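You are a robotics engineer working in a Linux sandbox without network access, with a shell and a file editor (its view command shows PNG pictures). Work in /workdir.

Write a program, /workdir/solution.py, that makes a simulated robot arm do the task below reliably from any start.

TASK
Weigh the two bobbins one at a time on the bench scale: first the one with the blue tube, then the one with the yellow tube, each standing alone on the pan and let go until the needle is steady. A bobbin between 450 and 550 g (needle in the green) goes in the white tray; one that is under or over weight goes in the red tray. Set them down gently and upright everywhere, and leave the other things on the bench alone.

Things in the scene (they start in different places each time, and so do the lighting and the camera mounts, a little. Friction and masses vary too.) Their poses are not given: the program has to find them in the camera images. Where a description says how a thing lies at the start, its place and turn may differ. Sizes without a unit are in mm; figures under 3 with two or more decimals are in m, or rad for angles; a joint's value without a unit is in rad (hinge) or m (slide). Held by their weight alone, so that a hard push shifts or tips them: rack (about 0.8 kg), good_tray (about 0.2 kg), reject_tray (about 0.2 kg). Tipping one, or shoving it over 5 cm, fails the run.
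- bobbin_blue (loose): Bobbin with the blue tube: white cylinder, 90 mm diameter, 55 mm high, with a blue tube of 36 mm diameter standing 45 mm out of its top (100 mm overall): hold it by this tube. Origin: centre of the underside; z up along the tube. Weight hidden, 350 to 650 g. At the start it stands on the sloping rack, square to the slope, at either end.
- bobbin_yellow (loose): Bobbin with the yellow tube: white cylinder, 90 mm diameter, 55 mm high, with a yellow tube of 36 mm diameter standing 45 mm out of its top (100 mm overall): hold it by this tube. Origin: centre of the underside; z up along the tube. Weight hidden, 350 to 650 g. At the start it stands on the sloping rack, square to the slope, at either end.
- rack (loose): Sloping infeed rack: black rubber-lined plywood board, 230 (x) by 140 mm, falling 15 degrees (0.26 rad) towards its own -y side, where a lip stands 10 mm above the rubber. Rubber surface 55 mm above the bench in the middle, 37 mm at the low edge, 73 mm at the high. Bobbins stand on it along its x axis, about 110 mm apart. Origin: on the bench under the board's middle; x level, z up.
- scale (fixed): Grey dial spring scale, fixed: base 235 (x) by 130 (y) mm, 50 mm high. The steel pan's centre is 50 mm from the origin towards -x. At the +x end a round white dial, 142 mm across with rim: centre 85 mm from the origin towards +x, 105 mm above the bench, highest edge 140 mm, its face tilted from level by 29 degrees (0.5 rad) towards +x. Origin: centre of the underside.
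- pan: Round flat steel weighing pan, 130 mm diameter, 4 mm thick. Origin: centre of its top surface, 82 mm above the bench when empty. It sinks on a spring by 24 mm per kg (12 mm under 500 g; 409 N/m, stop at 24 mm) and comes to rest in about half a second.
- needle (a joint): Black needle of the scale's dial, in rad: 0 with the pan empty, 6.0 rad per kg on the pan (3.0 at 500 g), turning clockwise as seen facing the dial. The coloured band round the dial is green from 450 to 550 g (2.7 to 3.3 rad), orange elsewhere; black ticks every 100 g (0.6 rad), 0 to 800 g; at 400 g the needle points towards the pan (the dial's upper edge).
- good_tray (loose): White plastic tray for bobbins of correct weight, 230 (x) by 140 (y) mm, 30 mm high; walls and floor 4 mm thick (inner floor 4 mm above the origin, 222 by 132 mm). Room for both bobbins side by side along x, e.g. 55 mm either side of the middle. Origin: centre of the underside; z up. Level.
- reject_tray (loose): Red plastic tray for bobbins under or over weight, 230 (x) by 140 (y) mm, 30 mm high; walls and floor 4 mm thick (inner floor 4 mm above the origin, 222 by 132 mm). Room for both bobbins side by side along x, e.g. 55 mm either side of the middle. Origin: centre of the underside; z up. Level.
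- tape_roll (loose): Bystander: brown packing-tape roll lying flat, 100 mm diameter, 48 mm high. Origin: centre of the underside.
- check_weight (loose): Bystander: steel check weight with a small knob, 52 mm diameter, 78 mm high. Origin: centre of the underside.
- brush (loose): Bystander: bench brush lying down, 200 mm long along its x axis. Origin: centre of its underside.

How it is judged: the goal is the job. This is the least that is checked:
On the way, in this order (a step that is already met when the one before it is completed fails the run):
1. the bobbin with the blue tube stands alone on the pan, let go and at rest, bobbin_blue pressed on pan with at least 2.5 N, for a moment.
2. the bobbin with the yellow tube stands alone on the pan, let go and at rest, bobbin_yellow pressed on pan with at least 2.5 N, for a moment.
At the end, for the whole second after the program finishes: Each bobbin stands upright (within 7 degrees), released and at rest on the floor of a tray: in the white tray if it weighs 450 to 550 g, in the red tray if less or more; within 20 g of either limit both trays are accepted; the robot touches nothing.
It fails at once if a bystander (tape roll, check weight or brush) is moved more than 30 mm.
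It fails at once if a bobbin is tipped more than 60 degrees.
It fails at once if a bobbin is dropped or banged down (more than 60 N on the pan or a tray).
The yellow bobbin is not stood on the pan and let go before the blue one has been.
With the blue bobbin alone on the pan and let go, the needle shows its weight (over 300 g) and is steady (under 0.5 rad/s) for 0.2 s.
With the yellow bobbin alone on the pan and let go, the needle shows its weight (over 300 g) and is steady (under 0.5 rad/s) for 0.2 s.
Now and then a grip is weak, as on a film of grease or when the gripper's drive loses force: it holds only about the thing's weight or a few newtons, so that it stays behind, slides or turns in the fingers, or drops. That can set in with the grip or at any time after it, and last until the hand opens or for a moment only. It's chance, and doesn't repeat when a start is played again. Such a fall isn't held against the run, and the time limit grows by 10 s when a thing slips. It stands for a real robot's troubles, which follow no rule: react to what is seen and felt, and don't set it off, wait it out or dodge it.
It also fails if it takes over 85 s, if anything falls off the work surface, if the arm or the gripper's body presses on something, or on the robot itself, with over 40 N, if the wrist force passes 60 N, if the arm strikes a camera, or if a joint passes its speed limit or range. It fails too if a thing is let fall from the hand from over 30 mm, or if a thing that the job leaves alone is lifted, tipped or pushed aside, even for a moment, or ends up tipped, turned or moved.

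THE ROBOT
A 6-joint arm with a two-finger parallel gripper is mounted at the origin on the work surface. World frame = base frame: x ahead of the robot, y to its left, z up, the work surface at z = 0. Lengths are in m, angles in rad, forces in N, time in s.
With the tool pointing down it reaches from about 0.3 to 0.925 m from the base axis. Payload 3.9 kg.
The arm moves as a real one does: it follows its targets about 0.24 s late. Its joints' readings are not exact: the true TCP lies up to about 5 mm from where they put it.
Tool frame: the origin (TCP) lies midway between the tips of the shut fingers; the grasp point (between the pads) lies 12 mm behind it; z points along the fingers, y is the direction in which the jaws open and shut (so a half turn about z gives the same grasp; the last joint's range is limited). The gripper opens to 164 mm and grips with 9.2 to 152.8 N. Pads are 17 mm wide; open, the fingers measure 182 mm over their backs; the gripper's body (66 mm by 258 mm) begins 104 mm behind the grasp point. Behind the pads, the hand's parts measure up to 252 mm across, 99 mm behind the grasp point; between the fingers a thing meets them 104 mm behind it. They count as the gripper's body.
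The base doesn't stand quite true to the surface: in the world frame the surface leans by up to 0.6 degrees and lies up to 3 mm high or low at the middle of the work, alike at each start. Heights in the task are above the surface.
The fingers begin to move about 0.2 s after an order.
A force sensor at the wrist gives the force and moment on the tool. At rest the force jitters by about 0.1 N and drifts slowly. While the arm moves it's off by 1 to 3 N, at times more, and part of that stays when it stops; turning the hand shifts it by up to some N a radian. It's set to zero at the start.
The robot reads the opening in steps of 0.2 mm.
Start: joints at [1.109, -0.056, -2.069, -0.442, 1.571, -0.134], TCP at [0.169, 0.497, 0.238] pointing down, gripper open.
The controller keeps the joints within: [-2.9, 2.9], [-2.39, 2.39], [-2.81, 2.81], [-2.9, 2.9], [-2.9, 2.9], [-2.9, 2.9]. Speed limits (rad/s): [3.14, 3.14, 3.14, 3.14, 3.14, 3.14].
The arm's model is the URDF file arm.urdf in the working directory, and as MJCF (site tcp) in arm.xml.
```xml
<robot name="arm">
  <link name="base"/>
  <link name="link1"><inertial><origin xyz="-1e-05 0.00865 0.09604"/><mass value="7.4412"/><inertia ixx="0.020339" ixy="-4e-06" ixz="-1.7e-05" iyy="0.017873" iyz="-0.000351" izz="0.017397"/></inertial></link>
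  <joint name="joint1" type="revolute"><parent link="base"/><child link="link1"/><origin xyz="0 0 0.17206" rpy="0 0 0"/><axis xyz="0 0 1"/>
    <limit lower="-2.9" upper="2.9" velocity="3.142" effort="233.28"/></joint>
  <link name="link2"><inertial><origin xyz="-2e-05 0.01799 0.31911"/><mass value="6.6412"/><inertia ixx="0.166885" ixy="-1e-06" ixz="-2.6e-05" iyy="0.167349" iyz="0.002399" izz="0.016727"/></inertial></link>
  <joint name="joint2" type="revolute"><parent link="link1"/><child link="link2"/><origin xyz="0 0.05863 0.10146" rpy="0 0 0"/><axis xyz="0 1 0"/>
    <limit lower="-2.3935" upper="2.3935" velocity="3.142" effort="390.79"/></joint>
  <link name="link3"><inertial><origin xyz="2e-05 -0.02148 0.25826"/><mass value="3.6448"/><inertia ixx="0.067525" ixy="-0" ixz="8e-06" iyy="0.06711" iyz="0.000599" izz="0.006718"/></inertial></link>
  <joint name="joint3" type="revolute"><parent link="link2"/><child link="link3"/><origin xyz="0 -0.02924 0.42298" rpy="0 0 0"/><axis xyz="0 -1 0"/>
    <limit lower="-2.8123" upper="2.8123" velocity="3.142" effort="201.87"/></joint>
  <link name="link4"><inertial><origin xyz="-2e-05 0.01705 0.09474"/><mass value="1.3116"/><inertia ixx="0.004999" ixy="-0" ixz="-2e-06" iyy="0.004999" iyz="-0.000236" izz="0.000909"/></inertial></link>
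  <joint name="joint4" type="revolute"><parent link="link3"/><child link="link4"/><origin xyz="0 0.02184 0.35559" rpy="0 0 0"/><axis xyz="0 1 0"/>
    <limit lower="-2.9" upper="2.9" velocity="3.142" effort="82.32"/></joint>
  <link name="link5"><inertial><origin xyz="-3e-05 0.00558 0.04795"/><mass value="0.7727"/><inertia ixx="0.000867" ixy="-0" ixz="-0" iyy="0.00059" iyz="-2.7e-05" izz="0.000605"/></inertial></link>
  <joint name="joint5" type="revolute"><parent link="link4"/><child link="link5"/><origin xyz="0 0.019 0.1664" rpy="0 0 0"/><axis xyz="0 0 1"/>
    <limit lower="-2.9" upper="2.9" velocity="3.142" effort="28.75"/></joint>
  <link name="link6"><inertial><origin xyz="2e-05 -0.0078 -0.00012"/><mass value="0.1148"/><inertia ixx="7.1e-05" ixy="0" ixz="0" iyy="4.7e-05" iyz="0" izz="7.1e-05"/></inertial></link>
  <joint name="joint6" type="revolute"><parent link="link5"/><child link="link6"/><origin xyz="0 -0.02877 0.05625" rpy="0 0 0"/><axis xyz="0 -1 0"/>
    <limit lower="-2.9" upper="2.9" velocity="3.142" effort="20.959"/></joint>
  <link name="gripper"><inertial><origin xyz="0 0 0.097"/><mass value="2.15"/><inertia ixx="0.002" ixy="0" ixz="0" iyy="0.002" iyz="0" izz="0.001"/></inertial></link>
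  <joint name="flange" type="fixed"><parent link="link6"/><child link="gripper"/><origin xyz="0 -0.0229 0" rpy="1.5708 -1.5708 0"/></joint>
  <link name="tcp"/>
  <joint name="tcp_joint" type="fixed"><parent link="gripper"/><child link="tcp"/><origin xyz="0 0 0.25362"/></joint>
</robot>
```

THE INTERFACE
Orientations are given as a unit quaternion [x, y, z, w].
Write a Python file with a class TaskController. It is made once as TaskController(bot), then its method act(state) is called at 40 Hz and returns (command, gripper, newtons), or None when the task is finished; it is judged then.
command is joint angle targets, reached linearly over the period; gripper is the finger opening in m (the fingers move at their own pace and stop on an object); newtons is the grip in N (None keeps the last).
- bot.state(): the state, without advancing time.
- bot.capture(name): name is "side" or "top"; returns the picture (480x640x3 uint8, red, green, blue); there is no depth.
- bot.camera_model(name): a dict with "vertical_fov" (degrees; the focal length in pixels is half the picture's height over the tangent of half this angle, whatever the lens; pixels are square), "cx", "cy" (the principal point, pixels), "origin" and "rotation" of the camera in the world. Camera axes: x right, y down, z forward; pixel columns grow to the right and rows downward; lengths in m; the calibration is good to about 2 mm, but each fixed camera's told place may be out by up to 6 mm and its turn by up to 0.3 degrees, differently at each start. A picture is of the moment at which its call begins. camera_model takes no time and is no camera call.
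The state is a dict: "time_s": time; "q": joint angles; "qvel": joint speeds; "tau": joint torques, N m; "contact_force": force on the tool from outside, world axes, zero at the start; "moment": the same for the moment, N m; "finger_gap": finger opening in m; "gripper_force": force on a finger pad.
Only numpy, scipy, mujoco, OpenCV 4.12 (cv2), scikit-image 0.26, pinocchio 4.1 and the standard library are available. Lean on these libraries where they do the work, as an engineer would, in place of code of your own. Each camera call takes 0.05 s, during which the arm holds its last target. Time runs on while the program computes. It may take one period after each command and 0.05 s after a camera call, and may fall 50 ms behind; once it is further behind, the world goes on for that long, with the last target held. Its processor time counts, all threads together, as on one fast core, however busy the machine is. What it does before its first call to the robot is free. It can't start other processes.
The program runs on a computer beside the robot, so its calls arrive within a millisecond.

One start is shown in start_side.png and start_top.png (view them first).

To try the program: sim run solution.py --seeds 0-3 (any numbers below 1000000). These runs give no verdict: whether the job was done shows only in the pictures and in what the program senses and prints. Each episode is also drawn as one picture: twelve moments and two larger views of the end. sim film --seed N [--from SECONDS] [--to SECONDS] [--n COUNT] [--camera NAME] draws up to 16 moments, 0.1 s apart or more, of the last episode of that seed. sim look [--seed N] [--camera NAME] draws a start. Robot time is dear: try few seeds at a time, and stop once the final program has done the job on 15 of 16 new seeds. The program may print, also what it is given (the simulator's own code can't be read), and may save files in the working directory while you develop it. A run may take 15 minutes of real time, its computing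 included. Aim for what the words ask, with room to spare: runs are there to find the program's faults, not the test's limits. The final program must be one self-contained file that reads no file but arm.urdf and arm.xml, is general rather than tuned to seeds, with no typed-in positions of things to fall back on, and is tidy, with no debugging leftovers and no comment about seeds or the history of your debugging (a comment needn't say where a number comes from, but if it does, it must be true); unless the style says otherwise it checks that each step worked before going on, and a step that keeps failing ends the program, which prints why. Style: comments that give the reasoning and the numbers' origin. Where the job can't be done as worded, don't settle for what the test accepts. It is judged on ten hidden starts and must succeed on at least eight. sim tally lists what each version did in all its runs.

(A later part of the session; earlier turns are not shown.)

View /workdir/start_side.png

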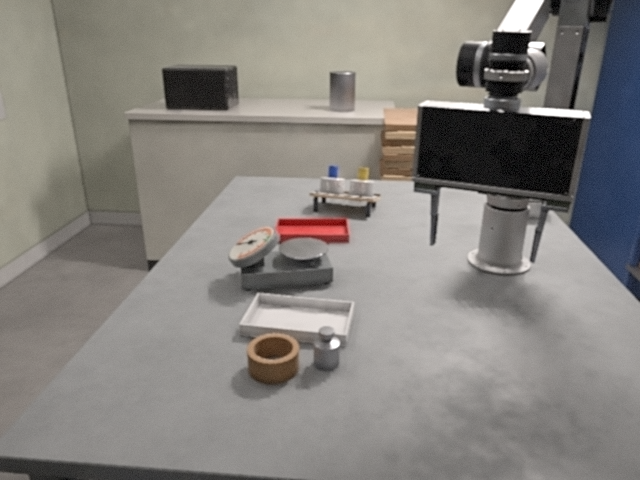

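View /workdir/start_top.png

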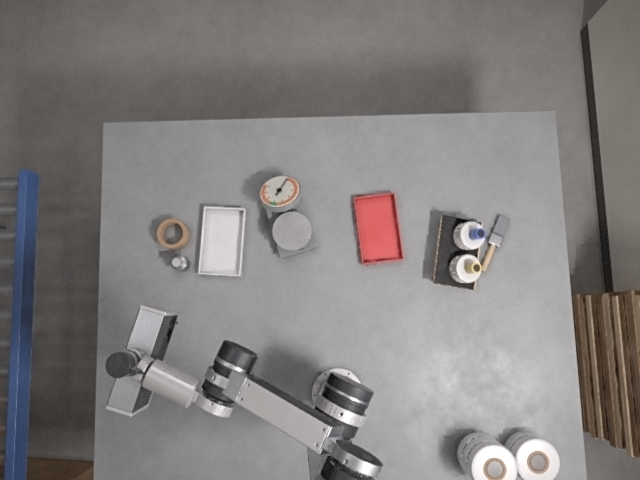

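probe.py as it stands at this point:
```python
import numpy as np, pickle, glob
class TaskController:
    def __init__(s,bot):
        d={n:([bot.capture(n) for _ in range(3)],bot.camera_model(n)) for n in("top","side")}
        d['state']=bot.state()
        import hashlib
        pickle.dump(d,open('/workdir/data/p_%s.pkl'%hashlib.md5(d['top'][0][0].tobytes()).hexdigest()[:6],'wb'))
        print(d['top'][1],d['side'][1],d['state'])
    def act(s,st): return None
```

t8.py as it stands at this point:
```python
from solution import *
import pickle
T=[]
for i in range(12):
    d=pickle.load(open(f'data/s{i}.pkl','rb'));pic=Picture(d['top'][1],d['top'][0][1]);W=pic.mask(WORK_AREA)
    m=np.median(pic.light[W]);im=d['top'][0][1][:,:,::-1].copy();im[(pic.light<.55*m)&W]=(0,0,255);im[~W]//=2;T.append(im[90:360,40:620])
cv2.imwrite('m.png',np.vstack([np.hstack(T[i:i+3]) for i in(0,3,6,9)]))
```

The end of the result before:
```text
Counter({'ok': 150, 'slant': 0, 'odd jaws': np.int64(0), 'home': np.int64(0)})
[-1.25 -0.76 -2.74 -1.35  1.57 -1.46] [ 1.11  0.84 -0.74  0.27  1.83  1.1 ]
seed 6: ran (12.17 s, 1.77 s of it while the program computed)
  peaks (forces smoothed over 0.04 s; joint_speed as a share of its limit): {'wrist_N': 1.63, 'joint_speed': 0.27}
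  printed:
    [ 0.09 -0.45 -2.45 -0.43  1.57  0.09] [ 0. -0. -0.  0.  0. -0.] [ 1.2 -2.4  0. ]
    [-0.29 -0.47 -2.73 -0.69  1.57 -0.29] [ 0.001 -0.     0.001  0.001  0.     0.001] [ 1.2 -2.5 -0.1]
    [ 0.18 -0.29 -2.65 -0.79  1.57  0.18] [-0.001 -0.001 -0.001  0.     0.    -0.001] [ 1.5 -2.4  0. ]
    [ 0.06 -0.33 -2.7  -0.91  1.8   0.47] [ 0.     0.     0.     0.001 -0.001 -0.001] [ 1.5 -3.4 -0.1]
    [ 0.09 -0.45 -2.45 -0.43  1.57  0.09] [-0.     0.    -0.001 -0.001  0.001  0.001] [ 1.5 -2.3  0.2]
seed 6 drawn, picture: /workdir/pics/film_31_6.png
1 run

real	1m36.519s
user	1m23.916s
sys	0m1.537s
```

```bash
cd /workdir; sed -n '1,75p' solution.py; echo ...; sed -n '/^class TaskController/,$p' solution.py
```

```text
"""Weigh two bobbins on a dial scale and sort them into trays.

Everything is found in the top camera's picture, by fitting the outlines of the known
shapes. That camera's told pose can be 15 mm out at the bench (6 mm plus 0.3 degrees at
1.8 m), too much for 17 mm pads, so the hand is found in the same pictures and the
difference is taken off every target. Positions are thus kept as the camera sees them.

Each transfer is: pick, carry, set down by feel, let go, stand clear, look. What the look
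shows decides what comes next, so a bobbin that slipped is fetched from wherever it is.
Units are m, rad, kg, N and s.
"""
from collections import namedtuple
from functools import partial
from itertools import product

import cv2
import mujoco
import numpy as np
from scipy.ndimage import map_coordinates
from scipy.optimize import minimize
from scipy.spatial.transform import Rotation

cv2.setNumThreads(1)  # the time of all threads is charged, so more of them gain nothing

# ---- From the task description. Sizes called _X and _Y are half lengths. ----
PERIOD, JOINT_SPEED = 0.025, 3.14
NAMES, OTHER = ("blue", "yellow"), {"blue": "yellow", "yellow": "blue"}
BODY_R, BODY_H, TUBE_R, BOBBIN_H = 0.045, 0.055, 0.018, 0.100
BOARD_X, BOARD_Y, BOARD_Z, SLOPE = 0.115, 0.070, 0.055, 0.26
TRAY_X, TRAY_Y, TRAY_H, TRAY_WALL = 0.115, 0.070, 0.030, 0.004
BASE_X, BASE_Y, BASE_H = 0.1175, 0.065, 0.050
PAN_CENTRE, PAN_R = np.array([-0.050, 0.0, 0.082]), 0.065
PAN_SINK = 0.012  # under 500 g; the other weights are within 4 mm of this
DIAL_CENTRE, DIAL_R, DIAL_TILT = np.array([0.085, 0.0, 0.105]), 0.071, 0.5
RAD_PER_KG, KG_AT_TOP, GOOD_KG = 6.0, 0.4, (0.45, 0.55)
BYSTANDER_H = 0.078  # the tallest; they are not located, so it is allowed for everywhere
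PAD_DEPTH = 0.012  # grasp point behind the TCP

# ---- Measured in the cameras' pictures. Heights on the hand are behind the TCP. ----
FACE_R, BAND_R, HUB_R, NEEDLE_LIFT = 0.066, 0.053, 0.008, 0.005
BORE_R = 0.013
HAND_X, HAND_Y, HAND_TOP, HAND_BOTTOM, END_PLATE_Y = 0.032, 0.129, 0.253, 0.125, 0.1255
LINK_R = 0.06  # roughly: a ball of this radius covers a link
CAP_R, CAP_TOP, CAP_BOTTOM = 0.028, 0.369, 0.346  # the black cap on the wrist

# ---- Choices ----
OPEN = 0.080  # 22 mm clear on either side of the tube
GRIP = 25.0  # four times the heaviest bobbin's weight at each pad
FIRM_GRIP = 80.0  # for a bobbin held across its tube, whose weight twists the pads
GRASP_HEIGHT = BODY_H + 0.024  # fingertips 12 mm above the body: room for height errors
HOVER = 0.060  # lifts the fingertips 27 mm above the tube
SLIDE_ROOM = 0.045  # a bobbin can hang up to 33 mm lower before it leaves the fingers
SLOT = 0.053  # in a tray: leaves 13 mm to the end wall and 16 mm between two bobbins
MIN_RADIUS = 0.31  # the arm reaches from about 0.3 m
FREE_SPEED, CARRY_SPEED, APPROACH_SPEED, ACCELERATION = 0.8, 0.6, 0.13, 1.5
TRIES = 5
POSE_STEPS = (0.003, 0.003, 0.03)  # each moves an outline by about a pixel

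UP = np.array([0.0, 0.0, 1.0])
DIAL_NORMAL = np.array([np.sin(DIAL_TILT), 0.0, np.cos(DIAL_TILT)])
TURN = np.linspace(0, 2 * np.pi, 32, endpoint=False)

# foot: centre of the underside; axes: z along the tube; on: what it stands squarely on, or None.
Bobbin = namedtuple("Bobbin", "foot axes on")


class Failure(Exception):
    """The job cannot go on; the message says why."""


class Slipped(Exception):
    """The bobbin is not, or no longer, between the fingers."""


# ======================================== Geometry ========================================
...
class TaskController:
    """The steps are generators that set q, opening and grip and yield once a period."""

    def __init__(self, bot):
        self.arm = Arm()
        self.bot = bot
        self.state = bot.state()
        self.eye = np.array(bot.camera_model("top")["origin"])
        self.home = self.q = np.array(self.state["q"])  # from here the arm hides nothing
        self.opening, self.grip, self.holding = OPEN, GRIP, False
        self.offset = np.zeros(3)  # as the camera sees it, minus as the joints have it
        self.scene = None
        self.job = self.work()

    def act(self, state):
        self.state = state
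        try:
            next(self.job)
        except StopIteration:
            return None
        except Failure as failure:
            self.say(f"stopped: {failure}")
            return None
        return self.q, self.opening, self.grip

    def say(self, text):
        print(f"{self.state['time_s']:5.1f} s  {text}")

    def look(self):
        return Picture(self.bot.camera_model("top"), self.bot.capture("top"))

    # ---- The job ----

    def work(self):
        yield from self.insist(self.survey)
        trays = {}
        for name in NAMES:
            yield from self.bring(name, "pan")
            kg = yield from self.weigh(name)
            trays[name] = "white" if GOOD_KG[0] <= kg <= GOOD_KG[1] else "red"
            self.say(f"the {name} bobbin weighs {kg * 1000:.0f} g: {trays[name]} tray")
            yield from self.bring(name, trays[name])
        # A falling second bobbin may have knocked the first one.
        for name in NAMES:
            if not self.scene.is_placed(name, trays[name]):
                yield from self.bring(name, trays[name])
        if not all(self.scene.is_placed(name, trays[name]) for name in NAMES):
            raise Failure("the bobbins knock each other out of their places")
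        self.say("done: both bobbins stand in their trays")

    def insist(self, step):
        """Do a step that depends on a picture, with up to three pictures."""
        for tries_left in (2, 1, 0):
            try:
                return step(self.look())
            except Failure:
                if not tries_left:
                    raise
            yield from self.wait(0.2)

    def survey(self, pic):
        shift = find_hand(pic, *self.arm.pose(self.q), np.zeros(2), 0.024)
        if shift is None:
            raise Failure("the hand cannot be made out in the picture")
        self.offset = np.r_[shift, 0]
        self.scene = Scene(pic)

    def bring(self, name, goal):
        """Stand a bobbin on the pan or in a tray, and end with the arm clear of it."""
        for _ in range(TRIES):
            spot, yaw = self.scene.slot(name, goal)
            try:
                slant = yield from self.pick(name)
                yield from self.carry(name, slant, spot, yaw)
                yield from self.set_down(spot, springy=goal == "pan")
            except Slipped:
                self.say(f"the {name} bobbin is not in the fingers")
            yield from self.release()
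            yield from self.review(name, spot, goal)
            if self.scene.is_placed(name, goal):
                return
        raise Failure(f"the {name} bobbin did not get to its place ({goal}) in {TRIES} tries")

    def review(self, name, spot, goal):
        """Find out where the bobbin is now. It should stand at the nearer end of its way, and
        a neighbour should be as it was. If not, the whole bench is looked at again."""
        bobbins = self.scene.bobbins
        near = min(bobbins[name].foot, spot, key=lambda foot: np.linalg.norm((foot - self.tcp()[0])[:2]))
        expected = {name: near}
        if np.linalg.norm((bobbins[OTHER[name]].foot - near)[:2]) < 3 * BODY_R:
            expected[OTHER[name]] = bobbins[OTHER[name]].foot
        sights = [(foot + BODY_H * UP, BODY_R + 0.02) for foot in expected.values()]
        yield from self.stand_clear(sights + [(self.scene.dial, DIAL_R)] * (goal == "pan"))
        pic = self.look()
        seen = {key: self.scene.locate(pic, key, foot + cylinder(BODY_R, BODY_H, BOBBIN_H))
                for key, foot in expected.items()}
        if all(b and b.on and np.linalg.norm(b.foot - expected[key]) < 0.025 for key, b in seen.items()):
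            bobbins.update(seen)
            return
        yield from self.stand_clear([])
        for _ in range(6):  # until it stands or two looks agree: it may still be rolling
            before = bobbins[name].foot
            yield from self.insist(self.scene.refresh)
            foot, axes, on = bobbins[name]
            if on or np.linalg.norm(foot - before) < 0.005:
                tilt = np.degrees(angle_between(axes[:, 2], UP))
                self.say(f"the {name} bobbin is at {foot.round(3)}, tilted {tilt:.0f} degrees")
                return
            yield from self.wait(0.3)
        raise Failure(f"the {name} bobbin does not come to rest")

    def weigh(self, name):
        """Two readings 0.3 s apart must agree to 5 g, which is 0.1 rad/s of the needle."""
        last = None
        for _ in range(10):
            kg = read_dial(self.look(), self.scene.scale)
            if kg is not None and last is not None and kg > 0.3 and abs(kg - last) < 0.005:
                return (kg + last) / 2 - self.scene.zero
            last = kg
            yield from self.wait(0.3)
        raise Failure(f"the needle gives no steady reading for the {name} bobbin")

    # ---- Handling ----

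    def grasps(self, bobbin):
        """Hand axes to try, each with its slant: the angle between the fingers and the tube."""
        up = bobbin.axes[:, 2]
        if bobbin.on:
            # With the jaws across the row the fingers pass the other bobbin and the dial, and
            # on the rack the pads themselves hold the tube against the slope.
            # Slant is a last resort, for a bobbin too near the base or too far from it.
            for slant, jaws, side in product((0.0, 0.35, -0.35), bobbin.axes.T[1::-1], (1, -1)):
                yield hand_axes(up, side * jaws) @ rot("y", slant), slant
            return
        # For a fallen bobbin the jaws are level, and the hand takes up to 45 degrees of the
        # tilt if it can; the rest is slant, which it makes up when setting the bobbin down.
        tilt, jaws = angle_between(up, UP), unit(np.cross(up, UP) + [0, 1e-6, 0])
        for lean in np.radians([45, 30, 60, 15]):
            slant = max(tilt - lean, 0.0)
            yield from ((hand_axes(turned(slant * jaws) @ up, side * jaws), side * slant) for side in (1, -1))
        if tilt < np.pi / 4:  # straight down the tube, the jaws may point any way
            yield from ((hand_axes(up, turned(turn * up) @ jaws), 0.0) for turn in TURN[::4])

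    def has_room(self, tcp, axes, path, name):
        """Whether the arm can go on from the end of path to a pose, and there has its links
        and the gripper's body (taken 10 mm larger) above everything, and its open fingers
        outside the things that were located."""
        q = None if path is None else self.arm.solve(tcp - self.offset, axes, path[-1])
        if q is None:
            return False
        rims = [along(rectangle(HAND_X + 0.01, HAND_Y + 0.01, -z), 60) for z in (0.105, 0.18, HAND_TOP)]
        points = np.vstack([np.vstack(rims) @ axes.T + tcp, self.arm.links(q) - LINK_R * UP])
        fingers = np.vstack([rectangle(0.010, OPEN / 2 + 0.010, -z) for z in np.linspace(0, 0.1, 6)]) @ axes.T + tcp
        return (np.all(points[:, 2] > np.maximum(self.scene.surface(points, name), BYSTANDER_H))
                and np.all(fingers[:, 2] > self.scene.surface(fingers, name)))

    def easiest(self, options):
        """Options (TCP, axes, ...) in their given order, but with those first whose last joint
        is within a quarter turn of zero, that is, whose jaws' y is clockwise about the base."""
        return sorted(options, key=lambda option: option[1][:, 1] @ np.cross(option[0], UP) < 0)

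    def pick(self, name):
        """Grip a bobbin by its tube and return the slant of the grasp."""
        bobbin = self.scene.bobbins[name]
        point = bobbin.foot + GRASP_HEIGHT * bobbin.axes[:, 2]
        options = [(point + PAD_DEPTH * axes[:, 2], axes, slant) for axes, slant in self.grasps(bobbin)]
        for grasp, axes, slant in self.easiest(options):
            hover = grasp - HOVER * axes[:, 2]
            path = self.route(hover, axes, self.hand_height(hover), FREE_SPEED)
            if self.has_room(grasp, axes, path, name):
                break
        else:
            raise Failure(f"the hand cannot get at the {name} bobbin's tube")
        self.opening, self.grip = OPEN, FIRM_GRIP if slant else GRIP
        yield from self.follow(path)
        yield from self.align()
        free = self.state["contact_force"]

        def blocked():  # the sensor is off by up to 3 N in motion
            return np.linalg.norm(self.state["contact_force"] - free) > 10
        speed = APPROACH_SPEED if bobbin.on else APPROACH_SPEED / 3  # a fallen one is less sure
        yield from self.follow(self.plan([(hover, axes), (grasp, axes)], speed), blocked)
        yield from self.settle(0.002)
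        self.opening = 0.0
        yield from self.wait(1.5, lambda: self.state["gripper_force"] > 0.8 * self.grip)
        yield from self.wait(0.15)
        if abs(self.state["finger_gap"] - 2 * TUBE_R) > 0.004:
            raise Slipped
        self.holding = True
        return slant

    def carry(self, name, slant, spot, yaw):
        """Take the bobbin to just above spot, upright, and no higher on the way than needed."""
        here, held = self.tcp()
        point = spot + (GRASP_HEIGHT + SLIDE_ROOM) * UP
        height = self.scene.tallest(ground_track(here, spot), BODY_R + 0.015, name)
        height += SLIDE_ROOM + GRASP_HEIGHT - PAD_DEPTH
        # Being round, the bobbin may be set down at any yaw. A slanted hand takes the one nearest
        # to how it is held; an upright one first tries its jaws across the scale or the tray.
        options = [hand_axes(UP, rot("z", yaw + turn)[:, 1]) @ rot("y", slant) for turn in TURN[::4]]
        options = [(point + PAD_DEPTH * axes[:, 2], axes) for axes in options]
        if slant:
            options.sort(key=lambda option: np.linalg.norm(turn_between(held, option[1])))
        else:
            options = self.easiest(options[::4]) + options
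        for tcp, axes in options:
            # The first 25 mm are a short leg of their own, so the bobbin leaves its stand gently.
            path = self.route(tcp, axes, height, CARRY_SPEED, 0.025 * UP)
            if self.has_room(tcp - (SLIDE_ROOM + PAN_SINK) * UP, axes, path, name):
                break
        else:
            raise Failure(f"there is no way to carry the {name} bobbin to its place")
        yield from self.follow(path)
        self.grip = GRIP
        yield from self.align()

    def set_down(self, spot, springy):
        """Lower until the support has taken 4 N, about the bobbin's weight. The arm runs on
        for a moment, so the speed is low, the more so where a hard floor is expected."""
        yield from self.settle(0.001)
        free = self.state["contact_force"][2]
        down = spot + GRASP_HEIGHT * UP + PAD_DEPTH * self.tcp()[1][:, 2]
        while True:
            tcp, axes = self.tcp()
            while self.state["contact_force"][2] < free + 4.0:
                above = tcp[2] - down[2]
                if above < -0.03:  # more than the pan's 10 mm under 4 N plus all height errors
                    raise Failure("nothing was felt under the bobbin")
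                tcp[2] -= PERIOD * (0.025 if springy or above > 0.008 else 0.010)
                tcp[:2] += 0.1 * (down[:2] - tcp[:2])  # ease in the newly measured offset
                q = self.arm.solve(tcp - self.offset, axes, self.q)
                if q is None:
                    raise Failure("the arm cannot reach down to the bobbin's place")
                self.q = q
                yield from self.tick()
            # Take back the travel that the lagging arm has yet to make. A moment's slide also
            # feels like a touch, so the load must still be off once the arm has stopped.
            self.q = np.array(self.state["q"])
            yield from self.wait(0.25)
            if self.state["contact_force"][2] > free + 2.5:
                return

    def release(self):
        self.holding, self.opening = False, OPEN

        def is_open():
            return self.state["finger_gap"] > OPEN - 0.02
        yield from self.wait(1.5, is_open)
        if not is_open():
            raise Failure("the gripper does not open")

    def stand_clear(self, sights):
        """Draw the fingers back and go to the nearest place from which the camera sees all the
        sights (point, radius); to the start pose if there is none, or there are no sights."""
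        here, axes = self.tcp()
        back = -HOVER * axes[:, 2]
        level = hand_axes(UP, axes[:, 1])
        distances = np.arange(0.1, 0.4, 0.03) if sights else []
        for distance, bearing in product(distances, np.radians([180, 150, -150, 120, -120, 90, -90])):
            park = here + back + distance * rot("z", bearing)[:, 0]
            q = self.arm.solve(park - self.offset, level, self.q) if np.hypot(*park[:2]) > MIN_RADIUS else None
            if q is None or any(self.arm.hides(q, self.eye, *sight) for sight in sights):
                continue
            park[2] = max(park[2], self.hand_height(park))
            path = self.route(park, level, park[2], FREE_SPEED, back)
            if path is not None and not any(self.arm.hides(path[-1], self.eye, *sight) for sight in sights):
                break
        else:
            park, level = self.arm.pose(self.home)
            path = self.route(park + self.offset, level, self.hand_height(park), FREE_SPEED, back)
        yield from self.follow(path)
        yield from self.settle(0.01)

    def align(self):
        """Measure the camera's offset again, here, where it is about to be used. It changes by
        up to 4 mm across the bench. A hand that leans much shows the camera too little."""
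        yield from self.settle(0.003)
        tcp, axes = self.arm.pose(self.state["q"])
        if angle_between(-axes[:, 2], UP) < 0.4:
            shift = find_hand(self.look(), tcp, axes, self.offset[:2], 0.006)
            if shift is not None:
                self.offset = np.r_[shift, 0]

    # ---- Motion ----

    def tcp(self):
        tcp, axes = self.arm.pose(self.q)
        return tcp + self.offset, axes

    def hand_height(self, goal):
        """Height at which the open fingers pass 25 mm over everything on the way to goal."""
        return self.scene.tallest(ground_track(self.tcp()[0], goal), OPEN / 2 + 0.025) + 0.025

    def plan(self, way, speed):
        return self.arm.path(self.q, [(tcp - self.offset, axes) for tcp, axes in way], speed)

    def route(self, goal, goal_axes, height, speed, first=np.zeros(3)):
        """Path by way of the shift first, up to height, across and down to the goal, or None."""
        here, axes = self.tcp()
        track = ground_track(here + first, goal)
        turns = np.linspace(0, 1, len(track))[:, None] * turn_between(axes, goal_axes)
        across = [(np.r_[point[:2], max(height, point[2])], turned(turn) @ axes) for point, turn in zip(track, turns)]
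        return self.plan([(track[0], axes), *across, (goal, goal_axes)], speed)

    def follow(self, path, stop=lambda: False):
        if path is None:
            raise Failure("the arm cannot make the move within its joints' ranges")
        for self.q in path:
            yield from self.tick()
            if stop():
                self.q = np.array(self.state["q"])
                return

    def tick(self):
        """One period. When a tube slides out, the fingers close on nothing."""
        yield
        if self.holding and self.state["finger_gap"] < 2 * TUBE_R - 0.008:
            raise Slipped

    def wait(self, seconds, until=lambda: False):
        for _ in range(round(seconds / PERIOD)):
            if until():
                return
            yield from self.tick()

    def settle(self, within):
        """Wait for the lagging arm to come within a distance of its target."""
        goal = self.arm.pose(self.q)[0]
        yield from self.wait(1.0, lambda: np.linalg.norm(self.arm.pose(self.state["q"])[0] - goal) < within)
```

```bash
cd /workdir; python - <<'E'
s=open('solution.py').read()
def rep(a,b):
    global s
    assert s.count(a)==1,(s.count(a),a); s=s.replace(a,b)
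rep("        while True:\n            tcp, axes = self.tcp()","        for _ in range(TRIES):\n            tcp, axes = self.tcp()")
rep('''            # Take back the travel that the lagging arm has yet to make. A moment's slide also
            # feels like a touch, so the load must still be off once the arm has stopped.
            self.q = np.array(self.state["q"])
            yield from self.wait(0.25)
            if self.state["contact_force"][2] > free + 2.5:
                return
''','''            # The lagging arm has 6 mm yet to go at the higher speed. On the pan that hands over
            # the rest of the weight (2.4 N); on a hard floor it is taken back.
            if not springy:
                self.q = np.array(self.state["q"])
            # A moment's slide also feels like a touch, so the load must stay off.
            yield from self.wait(0.25)
            if self.state["contact_force"][2] > free + 2.5:
                return
        raise Failure("the bobbin finds no firm support")
''')
rep("LINK_R = 0.06  # roughly: a ball of this radius covers a link\n","")
rep("MIN_RADIUS = 0.31","LINK_R = 0.06  # the room allowed round the middle of the arm's links\nMIN_RADIUS = 0.31")
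open('solution.py','w').write(s)
E
sim run solution.py --seeds 100-107 | tee run1.txt | grep -v printed
```

```text
seed 100: ran (54.67 s, 3.94 s of it while the program computed)
  peaks (forces smoothed over 0.04 s; joint_speed as a share of its limit): {'wrist_N': 8.41, 'joint_speed': 0.56}
     15.7 s  the blue bobbin weighs 413 g: red tray
     19.4 s  the blue bobbin is not in the fingers
     43.4 s  the yellow bobbin weighs 635 g: red tray
     52.8 s  done: both bobbins stand in their trays
seed 101: ran (52.83 s, 2.25 s of it while the program computed)
  peaks (forces smoothed over 0.04 s; joint_speed as a share of its limit): {'wrist_N': 7.35, 'joint_speed': 0.52}
     13.0 s  the blue bobbin weighs 469 g: white tray
     16.7 s  the blue bobbin is not in the fingers
     40.7 s  the yellow bobbin weighs 488 g: white tray
     51.1 s  done: both bobbins stand in their trays
seed 102: ran (44.97 s, 2.29 s of it while the program computed)
  peaks (forces smoothed over 0.04 s; joint_speed as a share of its limit): {'wrist_N': 7.87, 'joint_speed': 0.54}
     12.4 s  the blue bobbin weighs 530 g: white tray
     34.0 s  the yellow bobbin weighs 558 g: red tray
     43.4 s  done: both bobbins stand in their trays
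seed 103: ran (46.31 s, 2.83 s of it while the program computed)
  peaks (forces smoothed over 0.04 s; joint_speed as a share of its limit): {'wrist_N': 8.62, 'joint_speed': 0.41}
     12.8 s  the blue bobbin weighs 599 g: red tray
     34.7 s  the yellow bobbin weighs 499 g: white tray
     44.8 s  done: both bobbins stand in their trays
seed 104: ran (50.08 s, 3.46 s of it while the program computed)
  peaks (forces smoothed over 0.04 s; joint_speed as a share of its limit): {'wrist_N': 6.87, 'joint_speed': 0.47}
     13.8 s  the blue bobbin weighs 365 g: red tray
     36.9 s  the yellow bobbin weighs 427 g: red tray
     48.4 s  done: both bobbins stand in their trays
seed 105: ran (50.09 s, 2.82 s of it while the program computed)
  peaks (forces smoothed over 0.04 s; joint_speed as a share of its limit): {'wrist_N': 7.29, 'joint_speed': 0.56}
     15.9 s  the blue bobbin weighs 428 g: red tray
     38.5 s  the yellow bobbin weighs 517 g: white tray
     48.5 s  done: both bobbins stand in their trays
seed 106: ran (48.03 s, 2.62 s of it while the program computed)
  peaks (forces smoothed over 0.04 s; joint_speed as a share of its limit): {'wrist_N': 7.1, 'joint_speed': 0.47}
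     13.3 s  the blue bobbin weighs 426 g: red tray
     36.6 s  the yellow bobbin weighs 507 g: white tray
     46.5 s  done: both bobbins stand in their trays
seed 107: ran (50.15 s, 3.27 s of it while the program computed)
  peaks (forces smoothed over 0.04 s; joint_speed as a share of its limit): {'wrist_N': 7.38, 'joint_speed': 0.56}
     16.0 s  the blue bobbin weighs 390 g: red tray
     38.8 s  the yellow bobbin weighs 545 g: white tray
     48.6 s  done: both bobbins stand in their trays
seed 100 drawn, picture: /workdir/pics/film_39_100.png
seed 101 drawn, picture: /workdir/pics/film_39_101.png
seed 102 drawn, picture: /workdir/pics/film_39_102.png
seed 103 drawn, picture: /workdir/pics/film_39_103.png
seed 104 drawn, picture: /workdir/pics/film_39_104.png
seed 105 drawn, picture: /workdir/pics/film_39_105.png
seed 106 drawn, picture: /workdir/pics/film_39_106.png
seed 107 drawn, picture: /workdir/pics/film_39_107.png
8 run
```

```bash
cd /workdir; sim run solution.py --seeds 108-115 | tee run2.txt | grep -v "printed\|drawn"; python - <<'E'
import cv2,glob,numpy as np
for k,r in enumerate((range(100,108),range(108,116))):
    T=[]
    for s in r:
        im=cv2.imread(sorted(glob.glob(f'pics/film_*_{s}.png'))[-1])
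        t=np.hstack([cv2.resize(im[800:1010,90:520],None,fx=1.3,fy=1.3),cv2.resize(im[830:1040,780:1030],None,fx=1.3,fy=1.3)]);cv2.putText(t,str(s),(5,22),0,.8,(0,255,255),2);T.append(t)
    cv2.imwrite(f'e{k}.png',np.vstack([np.hstack(T[i:i+2]) for i in range(0,8,2)]))
E
```

View /workdir/e0.png

View /workdir/e1.png

```text
seed 108: ran (46.59 s, 2.92 s of it while the program computed)
  peaks (forces smoothed over 0.04 s; joint_speed as a share of its limit): {'wrist_N': 6.24, 'joint_speed': 0.54}
     12.8 s  the blue bobbin weighs 381 g: red tray
     34.6 s  the yellow bobbin weighs 423 g: red tray
     44.9 s  done: both bobbins stand in their trays
seed 109: ran (47.48 s, 4.03 s of it while the program computed)
  peaks (forces smoothed over 0.04 s; joint_speed as a share of its limit): {'wrist_N': 8.39, 'joint_speed': 0.54}
     14.1 s  the blue bobbin weighs 351 g: red tray
     35.9 s  the yellow bobbin weighs 586 g: red tray
     45.7 s  done: both bobbins stand in their trays
seed 110: ran (47.47 s, 3.67 s of it while the program computed)
  peaks (forces smoothed over 0.04 s; joint_speed as a share of its limit): {'wrist_N': 7.8, 'joint_speed': 0.55}
     13.9 s  the blue bobbin weighs 432 g: red tray
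     35.9 s  the yellow bobbin weighs 562 g: red tray
     45.7 s  done: both bobbins stand in their trays
seed 111: ran (3.18 s, 1.33 s of it while the program computed)
  peaks (forces smoothed over 0.04 s; joint_speed as a share of its limit): {'wrist_N': 0.05, 'joint_speed': 0.0}
      1.7 s  stopped: the two bobbins are not to be seen on the rack
seed 112: ran (45.98 s, 2.73 s of it while the program computed)
  peaks (forces smoothed over 0.04 s; joint_speed as a share of its limit): {'wrist_N': 8.71, 'joint_speed': 0.54}
     12.8 s  the blue bobbin weighs 608 g: red tray
     33.5 s  the yellow bobbin weighs 458 g: white tray
     44.5 s  done: both bobbins stand in their trays
seed 113: ran (47.73 s, 2.3 s of it while the program computed)
  peaks (forces smoothed over 0.04 s; joint_speed as a share of its limit): {'wrist_N': 6.95, 'joint_speed': 0.4}
     12.7 s  the blue bobbin weighs 451 g: white tray
     35.0 s  the yellow bobbin weighs 391 g: red tray
     46.0 s  done: both bobbins stand in their trays
seed 114: ran (46.93 s, 2.18 s of it while the program computed)
  peaks (forces smoothed over 0.04 s; joint_speed as a share of its limit): {'wrist_N': 7.17, 'joint_speed': 0.54}
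     12.0 s  the blue bobbin weighs 354 g: red tray
     34.4 s  the yellow bobbin weighs 348 g: red tray
     45.0 s  done: both bobbins stand in their trays
seed 115: ran (2.28 s, 0.42 s of it while the program computed)
  peaks (forces smoothed over 0.04 s; joint_speed as a share of its limit): {'wrist_N': 0.05, 'joint_speed': 0.0}
      0.8 s  stopped: the two bobbins are not to be seen on the rack
8 run
```

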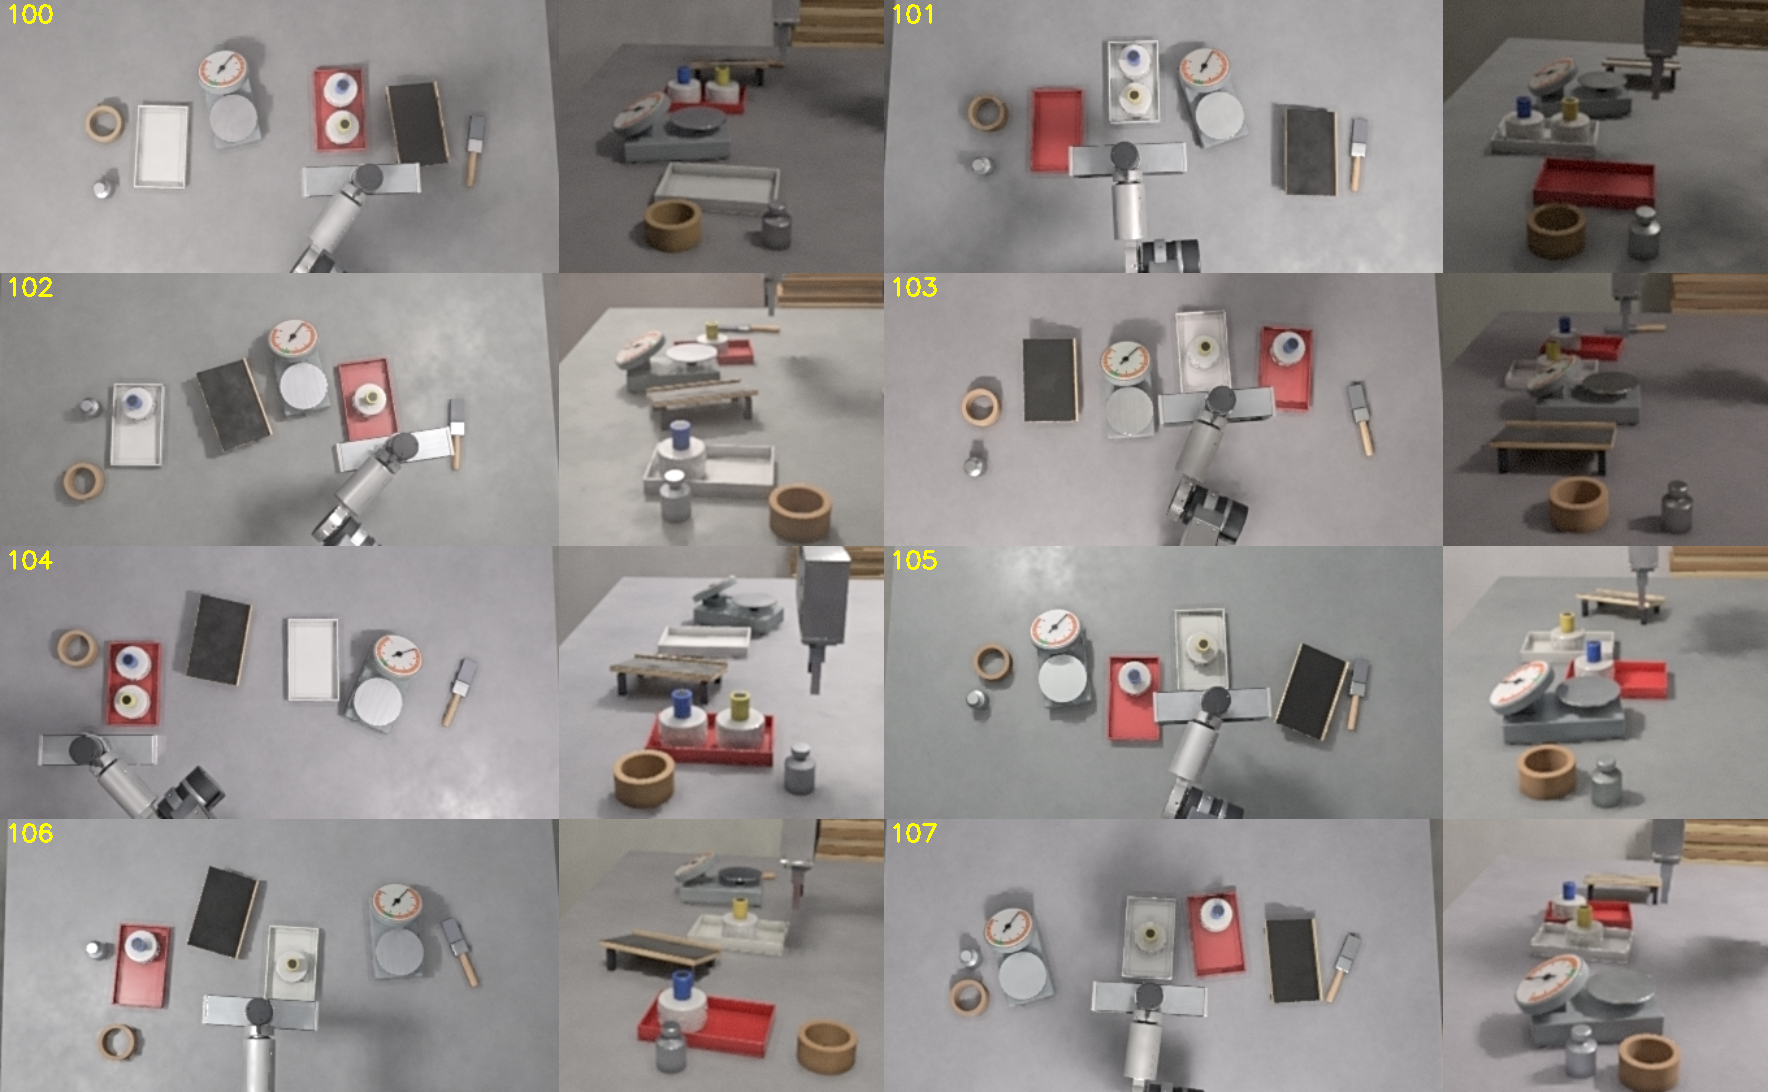

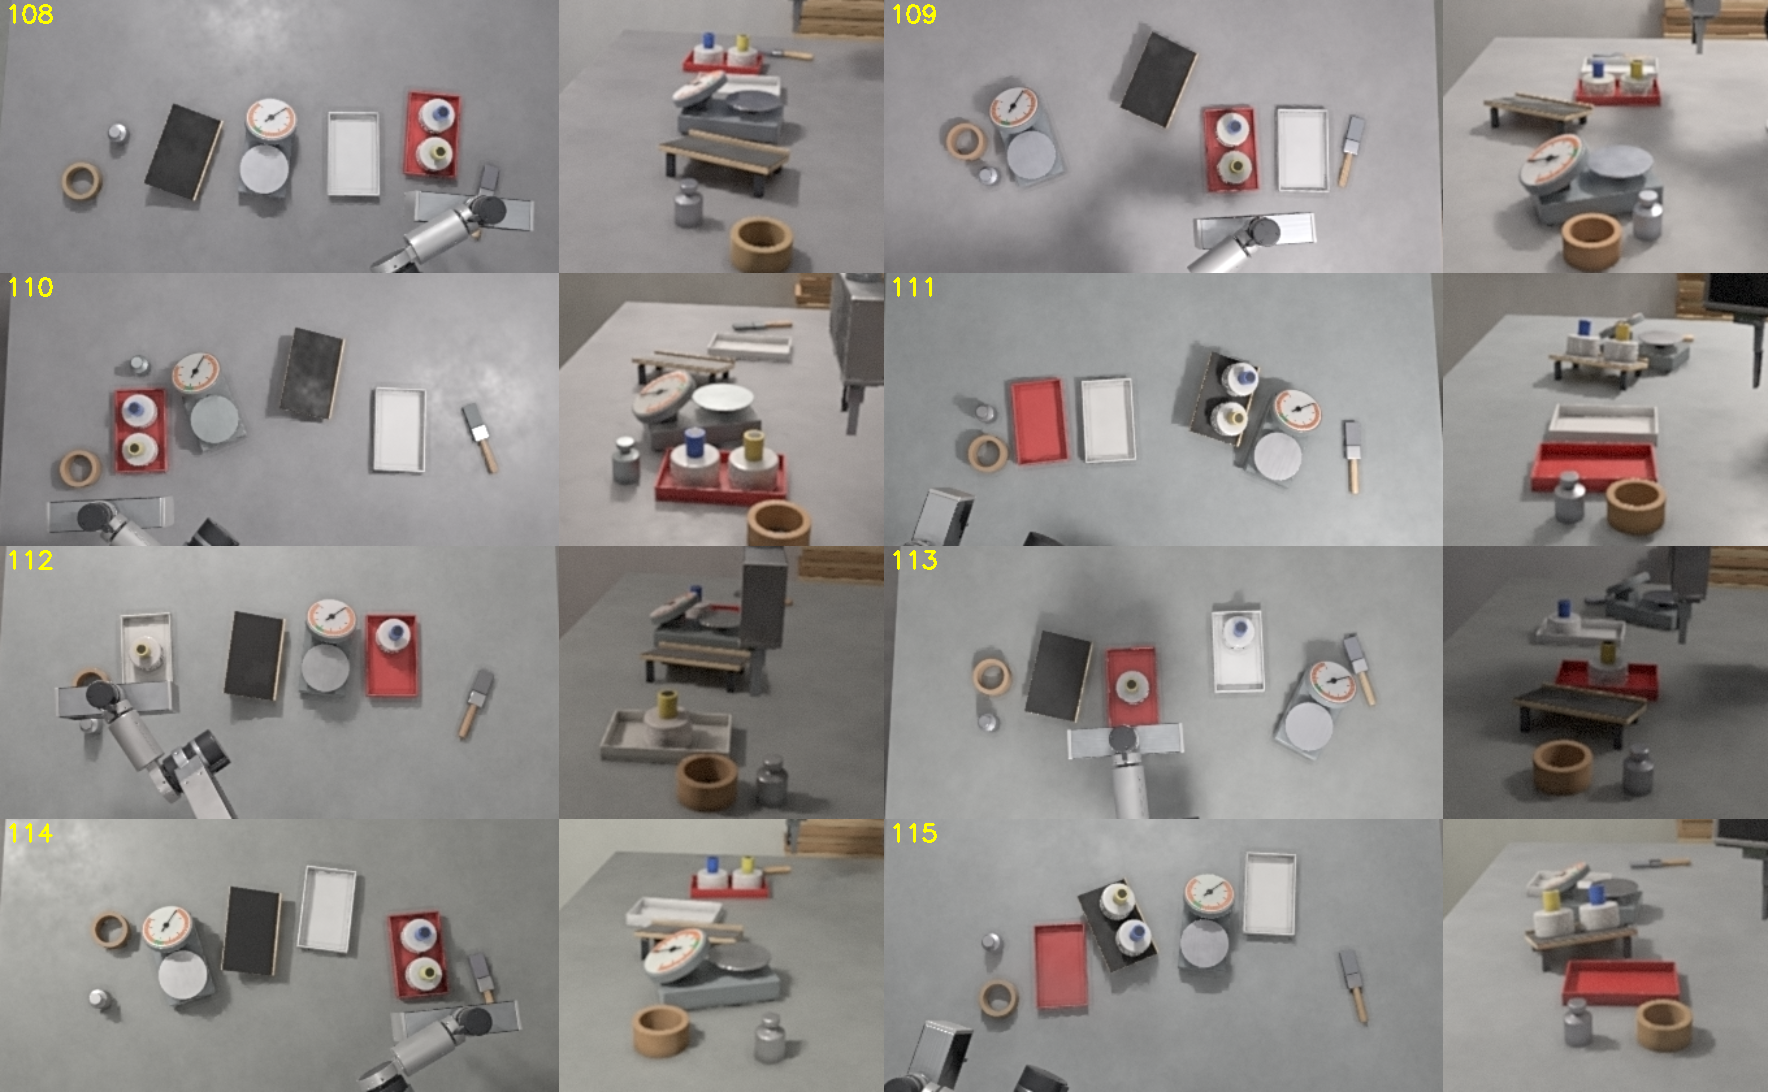

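```bash
cd /workdir; mkdir -p data/v; cat > probe.py <<'E'
import pickle, hashlib
class TaskController:
    def __init__(s,bot):
        d=dict(im=bot.capture('top'),cam=bot.camera_model('top'),state=bot.state())
        t=hashlib.md5(d['cam']['origin'].tobytes()).hexdigest()[:5]; print('tag',t)
        pickle.dump(d,open('/workdir/data/v/%s.pkl'%t,'wb'))
    def act(s,st): return None
E
sim run probe.py --seeds 110-149 | grep "^seed.*ran\|tag" | awk '/^seed/{s=$2} /tag/{sub(":","",s); print s,$2}' | while read s t; do mv data/v/$t.pkl data/v/$s.pkl; done
python - <<'E'
from solution import *
import pickle
for i in range(12):
    d=pickle.load(open(f'data/s{i}.pkl','rb'));pickle.dump(dict(im=d['top'][0][0],cam=d['top'][1],state=d['state']),open(f'data/v/{i:03d}.pkl','wb'))
T=[]
for s in(111,115):
    d=pickle.load(open(f'data/v/{s}.pkl','rb'));pic=Picture(d['cam'],d['im']);W=pic.mask(WORK_AREA)
    bl=pic.light<.5*np.median(pic.light[W]);c=pic.largest_patch(bl,'r').mean(0);m=pic.mask(circle(.16)+pic.on_plane(c,BOARD_Z*UP))
    print(c,[((pic.tube_cue(n)*m).max(),(pic.tube_cue(n)*W).max()) for n in NAMES])
    im=d['im'][:,:,::-1].copy();im[bl&W]=(0,0,255);im[~m]//=2;T.append(cv2.resize(im[90:360,40:620],None,fx=2,fy=2))
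cv2.imwrite('m.png',np.vstack(T))
E
```

View /workdir/m.png

```text
[161.33898305 333.86440678] [(np.float32(3.645981), np.float32(57.085426)), (np.float32(10.762493), np.float32(43.85512))]
[158.46753247 324.48051948] [(np.float32(2.423246), np.float32(49.68833)), (np.float32(13.948098), np.float32(44.780193))]
```

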